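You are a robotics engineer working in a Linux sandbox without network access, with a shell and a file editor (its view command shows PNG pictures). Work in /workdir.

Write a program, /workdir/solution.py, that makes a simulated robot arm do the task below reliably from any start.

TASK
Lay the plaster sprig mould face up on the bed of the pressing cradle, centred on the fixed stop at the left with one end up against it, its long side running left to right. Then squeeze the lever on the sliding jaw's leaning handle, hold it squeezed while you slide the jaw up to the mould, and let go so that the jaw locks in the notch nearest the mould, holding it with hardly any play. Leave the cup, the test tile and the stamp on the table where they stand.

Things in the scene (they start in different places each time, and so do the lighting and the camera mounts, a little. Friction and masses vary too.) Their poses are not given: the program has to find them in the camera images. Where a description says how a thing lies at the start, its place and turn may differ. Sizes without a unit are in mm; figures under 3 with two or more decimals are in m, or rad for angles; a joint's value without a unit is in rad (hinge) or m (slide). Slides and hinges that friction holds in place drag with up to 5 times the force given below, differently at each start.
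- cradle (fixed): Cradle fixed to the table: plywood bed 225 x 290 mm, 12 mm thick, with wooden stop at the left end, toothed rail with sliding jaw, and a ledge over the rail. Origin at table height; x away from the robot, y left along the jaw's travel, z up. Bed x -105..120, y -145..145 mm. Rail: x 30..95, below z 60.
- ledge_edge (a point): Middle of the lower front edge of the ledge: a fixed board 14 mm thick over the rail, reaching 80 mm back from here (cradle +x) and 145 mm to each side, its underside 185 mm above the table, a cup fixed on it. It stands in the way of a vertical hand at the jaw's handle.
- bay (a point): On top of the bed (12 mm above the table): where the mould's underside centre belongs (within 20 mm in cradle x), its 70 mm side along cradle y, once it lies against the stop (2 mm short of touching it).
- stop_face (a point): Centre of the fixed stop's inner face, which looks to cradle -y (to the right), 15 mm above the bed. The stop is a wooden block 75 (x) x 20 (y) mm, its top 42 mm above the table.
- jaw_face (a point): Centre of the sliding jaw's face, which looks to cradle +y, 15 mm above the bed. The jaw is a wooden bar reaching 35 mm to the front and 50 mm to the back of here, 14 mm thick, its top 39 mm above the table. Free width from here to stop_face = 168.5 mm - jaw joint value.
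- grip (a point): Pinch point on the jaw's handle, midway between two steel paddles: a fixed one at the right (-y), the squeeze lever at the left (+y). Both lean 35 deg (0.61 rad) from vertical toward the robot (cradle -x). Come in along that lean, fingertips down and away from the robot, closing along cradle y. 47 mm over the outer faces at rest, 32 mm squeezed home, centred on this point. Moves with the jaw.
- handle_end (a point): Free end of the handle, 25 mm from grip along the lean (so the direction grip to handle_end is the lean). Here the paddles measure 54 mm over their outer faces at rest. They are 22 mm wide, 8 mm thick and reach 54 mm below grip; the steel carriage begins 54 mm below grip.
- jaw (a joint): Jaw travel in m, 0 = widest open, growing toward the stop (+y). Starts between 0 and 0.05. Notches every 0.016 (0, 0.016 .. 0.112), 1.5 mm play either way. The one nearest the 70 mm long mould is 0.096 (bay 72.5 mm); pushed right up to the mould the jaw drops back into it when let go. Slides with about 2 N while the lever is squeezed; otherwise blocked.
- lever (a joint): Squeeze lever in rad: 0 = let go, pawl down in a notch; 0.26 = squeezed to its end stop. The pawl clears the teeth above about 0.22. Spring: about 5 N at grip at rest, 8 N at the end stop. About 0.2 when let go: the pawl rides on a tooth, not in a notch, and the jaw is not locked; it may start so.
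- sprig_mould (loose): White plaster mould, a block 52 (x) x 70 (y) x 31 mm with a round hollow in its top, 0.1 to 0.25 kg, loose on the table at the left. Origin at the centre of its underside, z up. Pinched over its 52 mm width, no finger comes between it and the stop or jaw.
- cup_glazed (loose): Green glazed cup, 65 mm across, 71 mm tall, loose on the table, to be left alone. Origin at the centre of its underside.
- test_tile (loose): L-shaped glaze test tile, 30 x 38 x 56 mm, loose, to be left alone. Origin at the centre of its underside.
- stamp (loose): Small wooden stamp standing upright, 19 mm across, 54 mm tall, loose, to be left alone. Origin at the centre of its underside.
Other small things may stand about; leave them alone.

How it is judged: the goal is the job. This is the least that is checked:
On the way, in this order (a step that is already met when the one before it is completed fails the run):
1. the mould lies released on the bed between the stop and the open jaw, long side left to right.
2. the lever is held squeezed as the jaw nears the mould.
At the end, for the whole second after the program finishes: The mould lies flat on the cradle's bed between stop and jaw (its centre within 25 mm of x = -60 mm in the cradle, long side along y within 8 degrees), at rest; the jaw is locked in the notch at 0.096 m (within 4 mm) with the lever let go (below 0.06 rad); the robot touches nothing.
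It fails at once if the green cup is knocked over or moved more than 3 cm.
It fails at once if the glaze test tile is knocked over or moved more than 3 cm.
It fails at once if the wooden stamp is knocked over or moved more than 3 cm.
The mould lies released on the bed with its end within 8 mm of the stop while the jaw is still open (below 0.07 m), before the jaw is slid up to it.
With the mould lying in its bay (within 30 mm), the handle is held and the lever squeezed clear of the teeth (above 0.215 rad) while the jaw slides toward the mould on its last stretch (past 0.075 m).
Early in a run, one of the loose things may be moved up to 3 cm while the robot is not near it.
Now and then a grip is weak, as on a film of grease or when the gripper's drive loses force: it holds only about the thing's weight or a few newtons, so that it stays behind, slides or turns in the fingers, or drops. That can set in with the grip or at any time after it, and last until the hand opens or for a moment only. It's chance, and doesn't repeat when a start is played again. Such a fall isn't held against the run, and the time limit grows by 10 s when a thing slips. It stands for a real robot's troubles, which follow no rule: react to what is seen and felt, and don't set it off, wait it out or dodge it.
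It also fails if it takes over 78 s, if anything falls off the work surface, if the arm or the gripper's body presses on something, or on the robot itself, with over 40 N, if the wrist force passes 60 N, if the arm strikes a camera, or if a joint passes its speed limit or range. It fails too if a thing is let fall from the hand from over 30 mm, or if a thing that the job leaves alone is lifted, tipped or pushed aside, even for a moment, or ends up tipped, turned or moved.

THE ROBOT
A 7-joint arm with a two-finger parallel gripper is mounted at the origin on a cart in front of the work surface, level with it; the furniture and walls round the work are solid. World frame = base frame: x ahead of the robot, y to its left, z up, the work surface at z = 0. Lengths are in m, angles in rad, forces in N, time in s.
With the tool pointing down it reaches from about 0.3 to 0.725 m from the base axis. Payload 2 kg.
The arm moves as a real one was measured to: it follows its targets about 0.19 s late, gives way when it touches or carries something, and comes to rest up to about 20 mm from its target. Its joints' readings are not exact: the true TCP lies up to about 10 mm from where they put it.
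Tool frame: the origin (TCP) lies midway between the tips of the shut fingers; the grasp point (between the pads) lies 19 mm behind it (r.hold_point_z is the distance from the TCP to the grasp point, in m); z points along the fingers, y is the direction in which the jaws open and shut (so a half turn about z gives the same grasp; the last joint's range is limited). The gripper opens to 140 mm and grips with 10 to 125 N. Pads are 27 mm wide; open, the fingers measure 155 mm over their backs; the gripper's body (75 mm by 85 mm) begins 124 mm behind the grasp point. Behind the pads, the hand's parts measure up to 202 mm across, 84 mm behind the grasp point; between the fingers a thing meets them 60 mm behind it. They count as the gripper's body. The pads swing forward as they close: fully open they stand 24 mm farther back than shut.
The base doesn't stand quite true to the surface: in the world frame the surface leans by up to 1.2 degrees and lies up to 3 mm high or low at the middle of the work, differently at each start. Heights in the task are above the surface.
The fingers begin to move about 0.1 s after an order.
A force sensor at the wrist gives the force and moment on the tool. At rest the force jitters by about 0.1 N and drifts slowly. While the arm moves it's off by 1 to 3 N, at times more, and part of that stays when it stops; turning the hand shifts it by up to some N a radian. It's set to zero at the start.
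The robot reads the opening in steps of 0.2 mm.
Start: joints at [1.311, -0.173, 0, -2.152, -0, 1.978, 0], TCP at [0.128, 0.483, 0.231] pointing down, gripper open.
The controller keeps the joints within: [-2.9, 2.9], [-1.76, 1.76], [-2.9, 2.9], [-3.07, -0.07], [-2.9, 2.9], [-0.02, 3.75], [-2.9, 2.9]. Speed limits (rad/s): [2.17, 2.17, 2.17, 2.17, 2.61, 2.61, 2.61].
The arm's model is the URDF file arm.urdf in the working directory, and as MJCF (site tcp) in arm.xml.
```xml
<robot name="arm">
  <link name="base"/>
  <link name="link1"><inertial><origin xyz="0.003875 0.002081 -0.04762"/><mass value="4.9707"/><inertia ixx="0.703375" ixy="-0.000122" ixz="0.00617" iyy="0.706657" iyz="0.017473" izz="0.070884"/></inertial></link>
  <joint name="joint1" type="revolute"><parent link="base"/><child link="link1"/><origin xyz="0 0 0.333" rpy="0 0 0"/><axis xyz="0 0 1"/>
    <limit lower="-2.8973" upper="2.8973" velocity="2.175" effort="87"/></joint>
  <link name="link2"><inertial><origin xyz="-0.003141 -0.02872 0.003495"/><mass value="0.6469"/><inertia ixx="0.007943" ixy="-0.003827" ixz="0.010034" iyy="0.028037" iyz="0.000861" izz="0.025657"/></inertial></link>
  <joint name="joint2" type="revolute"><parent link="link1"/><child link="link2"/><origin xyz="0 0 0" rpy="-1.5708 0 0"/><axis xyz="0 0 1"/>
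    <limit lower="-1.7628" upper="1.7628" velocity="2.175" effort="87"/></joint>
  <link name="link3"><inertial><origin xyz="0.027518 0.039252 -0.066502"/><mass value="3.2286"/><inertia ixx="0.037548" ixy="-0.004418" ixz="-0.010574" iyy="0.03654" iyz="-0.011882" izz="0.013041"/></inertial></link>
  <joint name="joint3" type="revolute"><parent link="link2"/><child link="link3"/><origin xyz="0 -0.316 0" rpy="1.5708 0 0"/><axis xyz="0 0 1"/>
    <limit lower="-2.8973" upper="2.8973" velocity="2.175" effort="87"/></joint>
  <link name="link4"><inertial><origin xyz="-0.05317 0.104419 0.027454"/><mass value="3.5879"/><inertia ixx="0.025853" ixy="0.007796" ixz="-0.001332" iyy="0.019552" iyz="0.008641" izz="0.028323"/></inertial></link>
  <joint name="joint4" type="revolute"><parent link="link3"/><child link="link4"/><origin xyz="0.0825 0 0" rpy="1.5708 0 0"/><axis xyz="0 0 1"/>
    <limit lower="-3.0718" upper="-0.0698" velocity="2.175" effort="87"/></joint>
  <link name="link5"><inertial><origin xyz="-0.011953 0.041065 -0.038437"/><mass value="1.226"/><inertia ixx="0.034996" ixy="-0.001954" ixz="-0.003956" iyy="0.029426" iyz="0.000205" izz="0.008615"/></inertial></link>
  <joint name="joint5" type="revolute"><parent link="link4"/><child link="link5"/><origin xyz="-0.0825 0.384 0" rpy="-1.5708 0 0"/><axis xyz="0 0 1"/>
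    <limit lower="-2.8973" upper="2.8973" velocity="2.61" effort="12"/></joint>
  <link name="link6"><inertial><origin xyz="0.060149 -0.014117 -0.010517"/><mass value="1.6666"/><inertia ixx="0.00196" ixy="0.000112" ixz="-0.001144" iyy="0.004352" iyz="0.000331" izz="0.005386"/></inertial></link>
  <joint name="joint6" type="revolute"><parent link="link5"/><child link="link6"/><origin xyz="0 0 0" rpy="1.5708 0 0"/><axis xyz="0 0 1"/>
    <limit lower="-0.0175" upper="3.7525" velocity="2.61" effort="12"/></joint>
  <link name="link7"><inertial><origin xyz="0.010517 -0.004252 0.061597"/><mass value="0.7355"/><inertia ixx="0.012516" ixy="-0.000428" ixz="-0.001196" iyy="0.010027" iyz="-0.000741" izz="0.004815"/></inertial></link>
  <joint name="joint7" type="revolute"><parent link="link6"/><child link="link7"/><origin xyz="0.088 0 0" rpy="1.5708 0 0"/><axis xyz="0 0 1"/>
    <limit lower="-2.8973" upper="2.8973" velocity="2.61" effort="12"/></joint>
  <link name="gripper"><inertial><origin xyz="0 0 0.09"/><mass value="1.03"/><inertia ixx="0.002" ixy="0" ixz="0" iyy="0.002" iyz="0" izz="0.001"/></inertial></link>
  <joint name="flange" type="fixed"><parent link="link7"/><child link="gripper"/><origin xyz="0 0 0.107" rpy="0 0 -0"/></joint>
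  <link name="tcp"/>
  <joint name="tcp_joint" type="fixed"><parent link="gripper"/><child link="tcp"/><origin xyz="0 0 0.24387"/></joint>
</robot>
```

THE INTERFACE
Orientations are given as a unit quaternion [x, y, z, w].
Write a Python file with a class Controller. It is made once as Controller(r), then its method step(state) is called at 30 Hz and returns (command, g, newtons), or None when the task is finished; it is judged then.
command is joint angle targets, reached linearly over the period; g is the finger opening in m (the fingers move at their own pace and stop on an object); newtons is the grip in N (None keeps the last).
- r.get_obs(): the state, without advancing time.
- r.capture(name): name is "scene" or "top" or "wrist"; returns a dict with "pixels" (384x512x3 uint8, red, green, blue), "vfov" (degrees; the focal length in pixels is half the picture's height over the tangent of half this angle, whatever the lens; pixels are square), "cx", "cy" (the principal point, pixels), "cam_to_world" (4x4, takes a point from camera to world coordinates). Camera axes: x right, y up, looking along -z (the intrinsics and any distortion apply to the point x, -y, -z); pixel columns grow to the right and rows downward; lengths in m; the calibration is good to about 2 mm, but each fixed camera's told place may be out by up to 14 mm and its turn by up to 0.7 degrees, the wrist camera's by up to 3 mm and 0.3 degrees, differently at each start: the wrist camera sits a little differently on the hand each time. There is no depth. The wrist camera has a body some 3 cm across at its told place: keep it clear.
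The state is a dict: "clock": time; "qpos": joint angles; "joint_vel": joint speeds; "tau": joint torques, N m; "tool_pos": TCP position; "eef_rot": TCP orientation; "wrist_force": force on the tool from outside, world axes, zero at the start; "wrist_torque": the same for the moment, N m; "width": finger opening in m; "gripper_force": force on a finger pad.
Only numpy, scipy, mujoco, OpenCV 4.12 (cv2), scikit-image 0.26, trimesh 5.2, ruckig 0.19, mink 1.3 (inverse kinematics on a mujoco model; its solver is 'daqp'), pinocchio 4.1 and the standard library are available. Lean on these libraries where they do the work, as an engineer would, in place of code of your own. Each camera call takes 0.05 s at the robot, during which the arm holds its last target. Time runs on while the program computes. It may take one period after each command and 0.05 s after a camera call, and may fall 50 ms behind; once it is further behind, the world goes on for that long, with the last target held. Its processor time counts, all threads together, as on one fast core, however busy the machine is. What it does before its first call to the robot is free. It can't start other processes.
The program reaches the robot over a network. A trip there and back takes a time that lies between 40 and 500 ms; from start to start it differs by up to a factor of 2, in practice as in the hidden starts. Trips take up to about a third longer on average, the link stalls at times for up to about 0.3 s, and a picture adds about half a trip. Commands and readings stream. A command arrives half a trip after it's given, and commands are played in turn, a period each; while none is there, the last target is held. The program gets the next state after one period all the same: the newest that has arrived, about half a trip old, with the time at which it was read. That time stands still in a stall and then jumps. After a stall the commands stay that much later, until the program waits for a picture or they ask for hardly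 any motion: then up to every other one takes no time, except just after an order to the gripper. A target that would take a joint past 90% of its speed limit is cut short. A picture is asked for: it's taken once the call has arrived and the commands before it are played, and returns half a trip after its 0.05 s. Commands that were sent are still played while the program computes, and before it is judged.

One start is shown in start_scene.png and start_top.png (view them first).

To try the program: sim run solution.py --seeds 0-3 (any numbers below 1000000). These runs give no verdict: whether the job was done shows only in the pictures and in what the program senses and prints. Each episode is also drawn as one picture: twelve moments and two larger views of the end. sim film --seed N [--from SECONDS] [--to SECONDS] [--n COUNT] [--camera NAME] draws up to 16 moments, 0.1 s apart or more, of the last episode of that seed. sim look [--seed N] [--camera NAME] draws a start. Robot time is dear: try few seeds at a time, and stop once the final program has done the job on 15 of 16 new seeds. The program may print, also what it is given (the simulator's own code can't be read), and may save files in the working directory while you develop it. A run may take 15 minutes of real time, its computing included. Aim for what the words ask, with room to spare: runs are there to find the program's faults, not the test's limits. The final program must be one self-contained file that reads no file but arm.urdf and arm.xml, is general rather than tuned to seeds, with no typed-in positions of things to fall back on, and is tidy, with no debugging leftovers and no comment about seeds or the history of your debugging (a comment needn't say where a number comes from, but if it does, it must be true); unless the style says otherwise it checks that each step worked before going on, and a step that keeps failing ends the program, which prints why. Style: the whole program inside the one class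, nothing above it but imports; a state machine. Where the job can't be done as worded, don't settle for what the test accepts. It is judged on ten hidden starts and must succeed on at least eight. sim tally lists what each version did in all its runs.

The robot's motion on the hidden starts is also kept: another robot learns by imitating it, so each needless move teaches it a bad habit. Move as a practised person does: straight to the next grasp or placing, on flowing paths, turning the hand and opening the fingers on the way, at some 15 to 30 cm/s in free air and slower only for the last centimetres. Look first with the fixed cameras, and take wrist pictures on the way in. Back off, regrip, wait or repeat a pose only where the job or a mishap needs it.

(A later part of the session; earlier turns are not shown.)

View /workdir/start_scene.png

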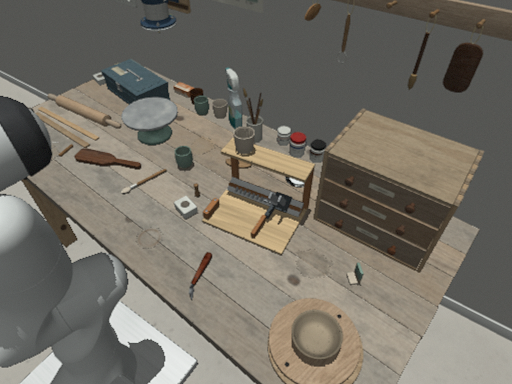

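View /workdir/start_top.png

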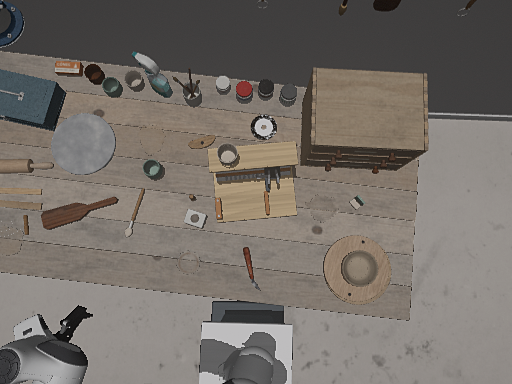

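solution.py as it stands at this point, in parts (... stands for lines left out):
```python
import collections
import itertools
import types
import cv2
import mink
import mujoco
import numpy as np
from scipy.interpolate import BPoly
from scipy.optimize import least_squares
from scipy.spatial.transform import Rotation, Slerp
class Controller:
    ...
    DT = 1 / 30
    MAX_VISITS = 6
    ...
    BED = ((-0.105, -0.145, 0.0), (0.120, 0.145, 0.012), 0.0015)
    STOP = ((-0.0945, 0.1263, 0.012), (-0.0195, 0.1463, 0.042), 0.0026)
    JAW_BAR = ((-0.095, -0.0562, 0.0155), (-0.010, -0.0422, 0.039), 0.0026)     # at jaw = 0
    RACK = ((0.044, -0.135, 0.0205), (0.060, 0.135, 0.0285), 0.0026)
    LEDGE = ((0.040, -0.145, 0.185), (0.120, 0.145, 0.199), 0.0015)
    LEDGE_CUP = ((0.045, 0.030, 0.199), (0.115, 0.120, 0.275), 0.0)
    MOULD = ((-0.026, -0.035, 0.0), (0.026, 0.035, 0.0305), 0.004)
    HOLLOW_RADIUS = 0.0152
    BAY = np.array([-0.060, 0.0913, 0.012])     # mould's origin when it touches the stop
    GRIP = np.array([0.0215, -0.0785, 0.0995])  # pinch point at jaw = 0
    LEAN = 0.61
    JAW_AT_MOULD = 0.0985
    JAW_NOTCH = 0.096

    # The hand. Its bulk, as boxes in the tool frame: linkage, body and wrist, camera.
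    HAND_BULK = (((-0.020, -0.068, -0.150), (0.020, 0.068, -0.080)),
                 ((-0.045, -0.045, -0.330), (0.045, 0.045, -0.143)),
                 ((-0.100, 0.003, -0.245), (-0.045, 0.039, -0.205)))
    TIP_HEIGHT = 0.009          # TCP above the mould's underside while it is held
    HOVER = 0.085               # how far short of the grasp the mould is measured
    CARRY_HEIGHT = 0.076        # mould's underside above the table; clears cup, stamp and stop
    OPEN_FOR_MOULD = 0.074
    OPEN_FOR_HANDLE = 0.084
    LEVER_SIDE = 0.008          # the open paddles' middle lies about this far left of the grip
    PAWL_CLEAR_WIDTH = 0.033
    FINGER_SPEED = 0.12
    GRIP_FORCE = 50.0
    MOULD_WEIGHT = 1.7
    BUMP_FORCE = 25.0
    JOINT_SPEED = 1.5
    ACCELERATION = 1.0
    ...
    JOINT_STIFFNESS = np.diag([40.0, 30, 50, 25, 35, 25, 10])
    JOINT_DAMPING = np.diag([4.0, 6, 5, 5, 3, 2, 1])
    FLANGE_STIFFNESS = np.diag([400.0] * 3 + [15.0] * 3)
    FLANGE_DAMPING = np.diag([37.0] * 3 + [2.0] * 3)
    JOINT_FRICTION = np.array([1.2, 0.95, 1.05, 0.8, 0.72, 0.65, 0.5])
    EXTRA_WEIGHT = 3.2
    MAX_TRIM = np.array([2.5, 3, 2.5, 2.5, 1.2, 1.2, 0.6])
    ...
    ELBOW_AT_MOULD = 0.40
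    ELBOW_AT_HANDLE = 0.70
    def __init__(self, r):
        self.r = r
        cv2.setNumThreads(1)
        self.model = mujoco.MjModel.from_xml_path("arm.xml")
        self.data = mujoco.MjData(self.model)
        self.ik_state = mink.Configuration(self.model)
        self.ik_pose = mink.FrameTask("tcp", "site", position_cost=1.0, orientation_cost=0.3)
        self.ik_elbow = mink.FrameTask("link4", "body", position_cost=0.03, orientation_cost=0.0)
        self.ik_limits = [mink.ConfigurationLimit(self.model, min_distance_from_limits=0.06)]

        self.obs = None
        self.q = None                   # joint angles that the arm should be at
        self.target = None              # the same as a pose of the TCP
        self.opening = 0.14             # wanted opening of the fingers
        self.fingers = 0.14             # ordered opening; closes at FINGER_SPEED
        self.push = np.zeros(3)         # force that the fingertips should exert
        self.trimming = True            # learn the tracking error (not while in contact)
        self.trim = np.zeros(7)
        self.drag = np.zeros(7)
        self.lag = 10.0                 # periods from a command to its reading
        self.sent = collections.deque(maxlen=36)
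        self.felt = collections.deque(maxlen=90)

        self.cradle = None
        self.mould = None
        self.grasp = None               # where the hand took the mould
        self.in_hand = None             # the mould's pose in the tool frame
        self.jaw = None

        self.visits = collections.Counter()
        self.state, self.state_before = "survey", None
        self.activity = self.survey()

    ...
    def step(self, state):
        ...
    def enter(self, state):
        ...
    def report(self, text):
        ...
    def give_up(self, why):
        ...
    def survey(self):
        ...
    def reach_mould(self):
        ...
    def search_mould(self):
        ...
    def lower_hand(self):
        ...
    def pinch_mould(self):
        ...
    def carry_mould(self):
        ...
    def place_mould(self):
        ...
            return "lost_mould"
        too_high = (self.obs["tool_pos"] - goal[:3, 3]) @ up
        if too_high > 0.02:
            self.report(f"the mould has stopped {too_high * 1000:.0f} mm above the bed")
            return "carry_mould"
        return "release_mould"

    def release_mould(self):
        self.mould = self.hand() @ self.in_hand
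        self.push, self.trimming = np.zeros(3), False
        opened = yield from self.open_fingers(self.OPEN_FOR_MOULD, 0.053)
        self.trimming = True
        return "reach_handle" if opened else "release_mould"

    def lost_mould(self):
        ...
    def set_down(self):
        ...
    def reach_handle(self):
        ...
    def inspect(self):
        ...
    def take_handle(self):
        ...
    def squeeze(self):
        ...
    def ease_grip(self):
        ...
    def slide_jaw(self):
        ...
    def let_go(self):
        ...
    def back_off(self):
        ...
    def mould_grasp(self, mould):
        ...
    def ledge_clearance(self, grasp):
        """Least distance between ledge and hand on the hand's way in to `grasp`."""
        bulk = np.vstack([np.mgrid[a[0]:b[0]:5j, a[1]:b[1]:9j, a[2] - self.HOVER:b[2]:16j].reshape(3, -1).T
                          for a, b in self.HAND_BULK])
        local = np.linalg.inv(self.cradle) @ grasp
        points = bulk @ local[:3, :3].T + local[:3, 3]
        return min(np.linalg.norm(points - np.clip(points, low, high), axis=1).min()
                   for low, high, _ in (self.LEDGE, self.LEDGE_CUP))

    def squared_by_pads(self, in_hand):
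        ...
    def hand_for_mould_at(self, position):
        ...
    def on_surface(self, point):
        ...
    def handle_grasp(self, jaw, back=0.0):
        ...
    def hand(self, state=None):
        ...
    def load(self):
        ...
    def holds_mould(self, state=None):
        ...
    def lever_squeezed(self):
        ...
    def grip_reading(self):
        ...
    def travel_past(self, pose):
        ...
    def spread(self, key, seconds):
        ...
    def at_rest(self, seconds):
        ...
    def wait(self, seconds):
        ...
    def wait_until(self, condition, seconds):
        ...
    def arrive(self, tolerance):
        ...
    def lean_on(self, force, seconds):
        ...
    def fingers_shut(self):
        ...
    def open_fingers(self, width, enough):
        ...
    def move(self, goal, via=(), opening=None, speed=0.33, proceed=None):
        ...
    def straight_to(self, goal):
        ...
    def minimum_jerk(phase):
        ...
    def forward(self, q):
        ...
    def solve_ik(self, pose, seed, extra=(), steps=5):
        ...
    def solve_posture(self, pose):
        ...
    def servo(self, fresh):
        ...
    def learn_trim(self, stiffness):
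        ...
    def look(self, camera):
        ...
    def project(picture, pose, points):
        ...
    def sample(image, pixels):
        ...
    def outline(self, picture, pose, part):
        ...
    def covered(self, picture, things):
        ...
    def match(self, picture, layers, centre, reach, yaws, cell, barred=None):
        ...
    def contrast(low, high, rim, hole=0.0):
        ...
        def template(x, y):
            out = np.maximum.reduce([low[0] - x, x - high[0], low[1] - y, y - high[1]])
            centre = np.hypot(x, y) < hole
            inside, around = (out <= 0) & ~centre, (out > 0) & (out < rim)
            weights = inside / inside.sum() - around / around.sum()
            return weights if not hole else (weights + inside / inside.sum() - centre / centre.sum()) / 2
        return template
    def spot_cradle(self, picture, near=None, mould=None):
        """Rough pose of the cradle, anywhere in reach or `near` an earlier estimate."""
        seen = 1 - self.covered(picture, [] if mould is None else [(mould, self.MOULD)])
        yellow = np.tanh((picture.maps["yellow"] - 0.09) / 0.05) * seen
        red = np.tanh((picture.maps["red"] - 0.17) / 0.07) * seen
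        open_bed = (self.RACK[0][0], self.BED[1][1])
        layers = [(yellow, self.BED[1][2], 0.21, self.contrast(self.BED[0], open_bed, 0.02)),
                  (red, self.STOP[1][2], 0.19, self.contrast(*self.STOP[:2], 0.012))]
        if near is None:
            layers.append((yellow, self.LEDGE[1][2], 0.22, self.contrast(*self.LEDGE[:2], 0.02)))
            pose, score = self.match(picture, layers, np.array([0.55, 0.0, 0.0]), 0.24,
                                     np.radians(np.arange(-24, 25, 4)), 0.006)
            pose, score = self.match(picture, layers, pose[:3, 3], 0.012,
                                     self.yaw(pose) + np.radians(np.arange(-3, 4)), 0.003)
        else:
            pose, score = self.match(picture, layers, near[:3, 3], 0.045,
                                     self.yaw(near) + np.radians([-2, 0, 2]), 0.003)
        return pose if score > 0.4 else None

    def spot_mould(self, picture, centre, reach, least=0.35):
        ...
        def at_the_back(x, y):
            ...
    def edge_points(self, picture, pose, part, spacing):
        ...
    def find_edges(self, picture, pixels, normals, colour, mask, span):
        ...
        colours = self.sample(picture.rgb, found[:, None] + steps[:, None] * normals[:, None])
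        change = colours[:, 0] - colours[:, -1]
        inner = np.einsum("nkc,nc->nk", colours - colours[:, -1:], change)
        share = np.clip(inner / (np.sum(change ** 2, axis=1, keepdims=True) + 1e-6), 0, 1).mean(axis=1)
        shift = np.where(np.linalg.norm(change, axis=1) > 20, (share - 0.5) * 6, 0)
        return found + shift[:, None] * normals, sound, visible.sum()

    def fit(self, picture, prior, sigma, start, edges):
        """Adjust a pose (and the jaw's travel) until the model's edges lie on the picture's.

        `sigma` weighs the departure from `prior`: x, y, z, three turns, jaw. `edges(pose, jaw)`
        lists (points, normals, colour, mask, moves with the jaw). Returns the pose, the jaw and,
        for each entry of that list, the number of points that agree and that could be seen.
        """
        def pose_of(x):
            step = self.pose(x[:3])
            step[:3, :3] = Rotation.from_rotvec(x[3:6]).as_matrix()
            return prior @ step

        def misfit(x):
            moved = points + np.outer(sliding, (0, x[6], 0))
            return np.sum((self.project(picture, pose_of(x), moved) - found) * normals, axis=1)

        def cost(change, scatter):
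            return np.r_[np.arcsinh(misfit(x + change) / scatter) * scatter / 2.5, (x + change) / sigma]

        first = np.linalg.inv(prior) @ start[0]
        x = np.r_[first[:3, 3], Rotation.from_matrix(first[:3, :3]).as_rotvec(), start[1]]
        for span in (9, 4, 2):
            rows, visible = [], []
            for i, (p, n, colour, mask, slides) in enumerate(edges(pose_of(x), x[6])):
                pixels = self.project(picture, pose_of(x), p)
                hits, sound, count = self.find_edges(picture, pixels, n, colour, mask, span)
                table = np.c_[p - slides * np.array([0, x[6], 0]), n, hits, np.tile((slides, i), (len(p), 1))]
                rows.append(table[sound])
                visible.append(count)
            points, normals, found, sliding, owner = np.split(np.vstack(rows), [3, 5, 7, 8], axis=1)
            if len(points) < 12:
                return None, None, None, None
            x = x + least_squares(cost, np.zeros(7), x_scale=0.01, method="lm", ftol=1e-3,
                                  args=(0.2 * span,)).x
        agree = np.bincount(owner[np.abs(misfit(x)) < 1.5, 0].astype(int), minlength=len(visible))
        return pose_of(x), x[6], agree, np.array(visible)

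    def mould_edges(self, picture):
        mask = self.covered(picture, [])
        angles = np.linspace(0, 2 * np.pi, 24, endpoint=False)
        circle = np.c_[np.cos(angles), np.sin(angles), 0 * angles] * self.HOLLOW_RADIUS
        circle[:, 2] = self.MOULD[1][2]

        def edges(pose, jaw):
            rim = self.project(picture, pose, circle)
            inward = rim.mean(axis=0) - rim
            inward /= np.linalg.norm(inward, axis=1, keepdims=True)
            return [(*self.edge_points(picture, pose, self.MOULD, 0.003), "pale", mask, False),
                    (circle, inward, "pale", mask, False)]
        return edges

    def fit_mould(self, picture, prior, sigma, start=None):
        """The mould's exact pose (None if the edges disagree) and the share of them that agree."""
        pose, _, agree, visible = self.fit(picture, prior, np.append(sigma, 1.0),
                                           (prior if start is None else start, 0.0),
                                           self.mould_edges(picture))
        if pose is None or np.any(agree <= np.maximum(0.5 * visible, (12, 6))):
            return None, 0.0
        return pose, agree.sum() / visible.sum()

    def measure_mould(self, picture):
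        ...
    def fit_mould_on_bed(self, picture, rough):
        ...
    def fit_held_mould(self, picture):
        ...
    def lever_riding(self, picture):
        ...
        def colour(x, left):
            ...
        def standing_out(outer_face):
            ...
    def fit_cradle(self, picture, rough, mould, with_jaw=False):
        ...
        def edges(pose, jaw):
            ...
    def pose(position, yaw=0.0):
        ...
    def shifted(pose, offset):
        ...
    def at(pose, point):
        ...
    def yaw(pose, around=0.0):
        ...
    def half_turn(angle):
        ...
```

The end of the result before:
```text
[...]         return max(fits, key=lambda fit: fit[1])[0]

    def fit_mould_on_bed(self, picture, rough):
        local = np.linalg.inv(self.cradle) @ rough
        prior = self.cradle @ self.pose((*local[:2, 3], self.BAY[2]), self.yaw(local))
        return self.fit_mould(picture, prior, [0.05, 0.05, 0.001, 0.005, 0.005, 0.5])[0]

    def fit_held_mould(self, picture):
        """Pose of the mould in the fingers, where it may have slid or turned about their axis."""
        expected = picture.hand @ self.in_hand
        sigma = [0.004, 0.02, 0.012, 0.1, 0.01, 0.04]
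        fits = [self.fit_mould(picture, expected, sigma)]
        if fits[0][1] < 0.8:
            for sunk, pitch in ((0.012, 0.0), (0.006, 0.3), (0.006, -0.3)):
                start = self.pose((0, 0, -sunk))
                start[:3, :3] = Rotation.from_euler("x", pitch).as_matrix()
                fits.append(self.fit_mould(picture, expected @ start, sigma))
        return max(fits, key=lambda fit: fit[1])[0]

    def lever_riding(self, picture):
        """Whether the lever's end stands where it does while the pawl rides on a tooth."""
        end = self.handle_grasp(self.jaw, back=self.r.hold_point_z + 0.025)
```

```bash
cd /workdir && sed -n 898,1000p solution.py; sim tally
```

```text
    def lever_riding(self, picture):
        """Whether the lever's end stands where it does while the pawl rides on a tooth."""
        end = self.handle_grasp(self.jaw, back=self.r.hold_point_z + 0.025)
        across = np.linspace(-0.007, 0.007, 6)
        log = np.log(picture.rgb + 4)

        def colour(x, left):
            points = np.stack(np.broadcast_arrays(x, -left, 0.0), axis=-1)
            return self.sample(log, self.project(picture, end, points)[None])[0]

        def standing_out(outer_face):
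            middle = outer_face - 0.004
            inside = colour(across, middle)
            beside = np.linalg.norm(inside - colour(across, middle + 0.008), axis=1).mean()
            beyond = np.linalg.norm(inside[-1] - colour(np.array([0.015]), middle))
            return min(beside, beyond)

        at_rest = max(standing_out(y) for y in np.linspace(0.035, 0.041, 5))
        riding = max(standing_out(y) for y in np.linspace(0.018, 0.024, 5))
        return at_rest < min(0.12, riding / 2)

    def fit_cradle(self, picture, rough, mould, with_jaw=False):
        """Exact pose of the cradle from the outlines of bed, stop and (if asked for) jaw bar."""
        loose = [] if mould is None else [(mould, self.MOULD)]
        front = self.covered(picture, loose)

        def edges(pose, jaw):
            points, normals = self.edge_points(picture, pose, self.BED, 0.005)
            bare = points[:, 0] < self.RACK[0][0] - 0.02
            behind = self.covered(picture, loose + [(pose, self.STOP)])
            parts = [(points[bare], normals[bare], "yellow", behind, False),
                     (*self.edge_points(picture, pose, self.STOP, 0.003), "red", front, False)]
            points, normals = self.edge_points(picture, pose, self.RACK, 0.005)
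            foremost = points[:, 0] < self.RACK[0][0] + self.RACK[2]
            parts.append((points[foremost], -normals[foremost], "yellow", front, False))
            if with_jaw:
                low, high, radius = self.JAW_BAR
                bar = (np.add(low, (0, jaw, 0)), np.add(high, (0, jaw, 0)), radius)
                parts.append((*self.edge_points(picture, pose, bar, 0.003), "red", front, True))
            return parts

        jaw = 0.0
        if with_jaw:
            travels = np.arange(-0.01, 0.12, 0.001)
            top = np.mgrid[-0.085:-0.02:8j, self.JAW_BAR[0][1]:self.JAW_BAR[1][1]:5j, 0.03:0.03:1j]
            points = top.reshape(3, -1).T + travels[:, None, None] * (0, 1, 0)
            pixels = self.project(picture, rough, points.reshape(-1, 3)).reshape(len(travels), -1, 2)
            jaw = travels[np.argmax(self.sample(picture.maps["red"], pixels).mean(axis=1))]
        sigma = [0.03, 0.03, 0.005, 0.012, 0.012, 0.1, 1.0]
        pose, jaw, agree, visible = self.fit(picture, rough, sigma, (rough, jaw), edges)
        needed = (10, -1, 10, 20) if with_jaw else (10, 15, -1)
        sound = pose is not None and np.all(agree > needed) and agree.sum() > 0.55 * visible.sum()
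        return (pose, jaw) if sound else (None, None)

    # ------------------------------------------------------------------ geometry

    @staticmethod
    def pose(position, yaw=0.0):
        pose = np.eye(4)
        pose[:2, :2] = [[np.cos(yaw), -np.sin(yaw)], [np.sin(yaw), np.cos(yaw)]]
        pose[:3, 3] = position
        return pose

    @staticmethod
    def shifted(pose, offset):
        pose = pose.copy()
        pose[:3, 3] += offset
        return pose

    @staticmethod
    def at(pose, point):
        return pose[:3, :3] @ point + pose[:3, 3]

    @staticmethod
    def yaw(pose, around=0.0):
        return (np.arctan2(pose[1, 0], pose[0, 0]) - around + np.pi) % (2 * np.pi) - np.pi + around

    @staticmethod
    def half_turn(angle):
        """The angle brought within a quarter turn of zero by half turns."""
        return (angle + np.pi / 2) % np.pi - np.pi / 2
version 1, dev/p0.py: 2 runs, on seeds 0-1; peak wrist force 0 N, highest fall 0 mm, largest shift of a thing to be left alone 0 mm
version 2, dev/p1.py: 1 runs, on seeds 0; peak wrist force 2 N, highest fall 0 mm, largest shift of a thing to be left alone 0 mm
version 3, dev/logged.py: 1 runs, on seeds 1; peak wrist force 12 N, highest fall 0 mm, largest shift of a thing to be left alone 0 mm
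version 4, dev/logged.py: 2 runs, on seeds 0-1; peak wrist force 19 N, highest fall 0 mm, largest shift of a thing to be left alone 0 mm
version 5, dev/logged.py: 4 runs, on seeds 14-17; peak wrist force 16 N, highest fall 3 mm, largest shift of a thing to be left alone 0 mm
version 6, dev/inj_a.py: 1 runs, on seeds 2; peak wrist force 60 N, highest fall 18 mm, largest shift of a thing to be left alone 0 mm
version 7, dev/inj_b.py: 1 runs, on seeds 3; peak wrist force 45 N, highest fall 18 mm, largest shift of a thing to be left alone 0 mm
version 8, dev/inj_c.py: 1 runs, on seeds 4; peak wrist force 20 N, highest fall 18 mm, largest shift of a thing to be left alone 0 mm
version 9, dev/inj_b.py: 1 runs, on seeds 3; peak wrist force 15 N, highest fall 23 mm, largest shift of a thing to be left alone 0 mm
version 10, dev/inj_a.py: 1 runs, on seeds 5; peak wrist force 2 N, highest fall 0 mm, largest shift of a thing to be left alone 0 mm
version 11, dev/inj_a.py: 1 runs, on seeds 5; peak wrist force 14 N, highest fall 43 mm, largest shift of a thing to be left alone 0 mm
version 12, dev/inj_b.py: 2 runs, on seeds 6-7; peak wrist force 14 N, highest fall 19 mm, largest shift of a thing to be left alone 0 mm
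The program as it stands hasn't run.
```

```bash
cd /workdir && python - <<'E'
s=open('solution.py').read()
def rep(a,b):
    global s
    assert s.count(a)==1,(a,s.count(a))
    s=s.replace(a,b)
rep('''        self.trim = np.zeros(7)
        self.drag = np.zeros(7)
''','''        self.trim = np.zeros(7)         # torques that cancel that error
        self.drag = np.zeros(7)         # share of the joints' friction in play, -1 to 1
''')
rep('''        self.sent = collections.deque(maxlen=36)
        self.felt = collections.deque(maxlen=90)
''','''        self.sent = collections.deque(maxlen=36)    # (q, trim) of the last commands, newest first
        self.felt = collections.deque(maxlen=90)    # the last readings, newest last
''')
rep('''    def release_mould(self):
''','''    def release_mould(self):
        """Stop pressing and open the fingers."""
''')
rep('''    def mould_edges(self, picture):
''','''    def mould_edges(self, picture):
        """The `edges` of the mould for `fit`: its outline and the rim of its hollow."""
''')
rep('''    def fit(self, picture, prior, sigma, start, edges):''','''    def fit(self, picture, prior, sigma, edges, jaw=0.0):''')
rep('''        first = np.linalg.inv(prior) @ start[0]
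        x = np.r_[first[:3, 3], Rotation.from_matrix(first[:3, :3]).as_rotvec(), start[1]]
''','''        x = np.append(np.zeros(6), jaw)
''')
rep('''                table = np.c_[p - slides * np.array([0, x[6], 0]), n, hits, np.tile((slides, i), (len(p), 1))]
                rows.append(table[sound])
''','''                unslid = p - slides * np.array([0, x[6], 0])
                rows.append(np.c_[unslid, n, hits, np.tile((slides, i), (len(p), 1))][sound])
''')
rep('''    def fit_mould(self, picture, prior, sigma, start=None):''','''    def fit_mould(self, picture, prior, sigma):''')
rep('''        pose, _, agree, visible = self.fit(picture, prior, np.append(sigma, 1.0),
                                           (prior if start is None else start, 0.0),
                                           self.mould_edges(picture))
''','''        edges = self.mould_edges(picture)
        pose, _, agree, visible = self.fit(picture, prior, np.append(sigma, 1.0), edges)
''')
rep("self.fit(picture, rough, sigma, (rough, jaw), edges)","self.fit(picture, rough, sigma, edges, jaw)")
rep('''            weights = inside / inside.sum() - around / around.sum()
            return weights if not hole else (weights + inside / inside.sum() - centre / centre.sum()) / 2
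''','''            if hole:
                return inside / inside.sum() - (around / around.sum() + centre / centre.sum()) / 2
            return inside / inside.sum() - around / around.sum()
''')
rep('''            pose, score = self.match(picture, layers, np.array([0.55, 0.0, 0.0]), 0.24,
                                     np.radians(np.arange(-24, 25, 4)), 0.006)
''','''            pose, _ = self.match(picture, layers, *self.WORK_AREA,
                                 np.radians(np.arange(-24, 25, 4)), 0.006)
''')
rep('''    JAW_NOTCH = 0.096
''','''    JAW_NOTCH = 0.096
    WORK_AREA = (np.array([0.55, 0.0, 0.0]), 0.24)      # square searched: centre, half side
''')
rep('''        bulk = np.vstack([np.mgrid[a[0]:b[0]:5j, a[1]:b[1]:9j, a[2] - self.HOVER:b[2]:16j].reshape(3, -1).T
                          for a, b in self.HAND_BULK])
''','''        bulk = np.hstack([np.mgrid[a[0]:b[0]:5j, a[1]:b[1]:9j, a[2] - self.HOVER:b[2]:16j]
                          for a, b in self.HAND_BULK]).reshape(3, -1).T
''')
open('solution.py','w').write(s)
E
awk 'length>105{print FILENAME":"FNR": "length}' solution.py; python -m pyflakes solution.py 2>/dev/null; sim run solution.py --seeds 1000-1003
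```

```text
seed 1000: ran (21.37 s, 0.06 s of it while the program computed)
  peaks (forces smoothed over 0.04 s; joint_speed as a share of its limit): {'wrist_N': 16.11, 'joint_speed': 0.65}
  printed:
     12.9 s  inspect: mould +3.2 mm off centre, 0.1 mm from the stop, -0.1 deg askew; jaw at 24.1 mm, pawl on a tooth
     19.9 s  inspect: mould +3.2 mm off centre, -0.2 mm from the stop, +0.2 deg askew; jaw at 97.2 mm, pawl in a notch
     19.9 s  inspect: mould clamped
seed 1001: ran (21.73 s, 0.12 s of it while the program computed)
  peaks (forces smoothed over 0.04 s; joint_speed as a share of its limit): {'wrist_N': 16.57, 'joint_speed': 0.65}
  printed:
     13.2 s  inspect: mould +1.5 mm off centre, 0.2 mm from the stop, -0.1 deg askew; jaw at 0.3 mm, pawl in a notch
     20.3 s  inspect: mould +1.5 mm off centre, -0.0 mm from the stop, +0.2 deg askew; jaw at 96.1 mm, pawl in a notch
     20.3 s  inspect: mould clamped
seed 1002: ran (20.71 s, 0.06 s of it while the program computed)
  peaks (forces smoothed over 0.04 s; joint_speed as a share of its limit): {'wrist_N': 18.3, 'joint_speed': 0.62}
  printed:
     12.4 s  inspect: mould +1.9 mm off centre, 0.1 mm from the stop, -0.4 deg askew; jaw at 14.7 mm, pawl in a notch
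     19.2 s  inspect: mould +2.5 mm off centre, -0.0 mm from the stop, -0.0 deg askew; jaw at 96.6 mm, pawl in a notch
     19.2 s  inspect: mould clamped
seed 1003: ran (18.57 s, 0.12 s of it while the program computed)
  peaks (forces smoothed over 0.04 s; joint_speed as a share of its limit): {'wrist_N': 14.87, 'joint_speed': 0.62}
  printed:
     11.4 s  inspect: mould +3.0 mm off centre, 0.4 mm from the stop, +0.0 deg askew; jaw at 31.8 mm, pawl in a notch
     17.2 s  inspect: mould +2.9 mm off centre, 0.1 mm from the stop, +0.1 deg askew; jaw at 95.7 mm, pawl in a notch
     17.2 s  inspect: mould clamped
seed 1000 drawn, picture: /workdir/pics/film_22_1000.png
seed 1001 drawn, picture: /workdir/pics/film_22_1001.png
seed 1002 drawn, picture: /workdir/pics/film_22_1002.png
seed 1003 drawn, picture: /workdir/pics/film_22_1003.png
4 run
```

View /workdir/pics/film_22_1000.png

View /workdir/pics/film_22_1003.png

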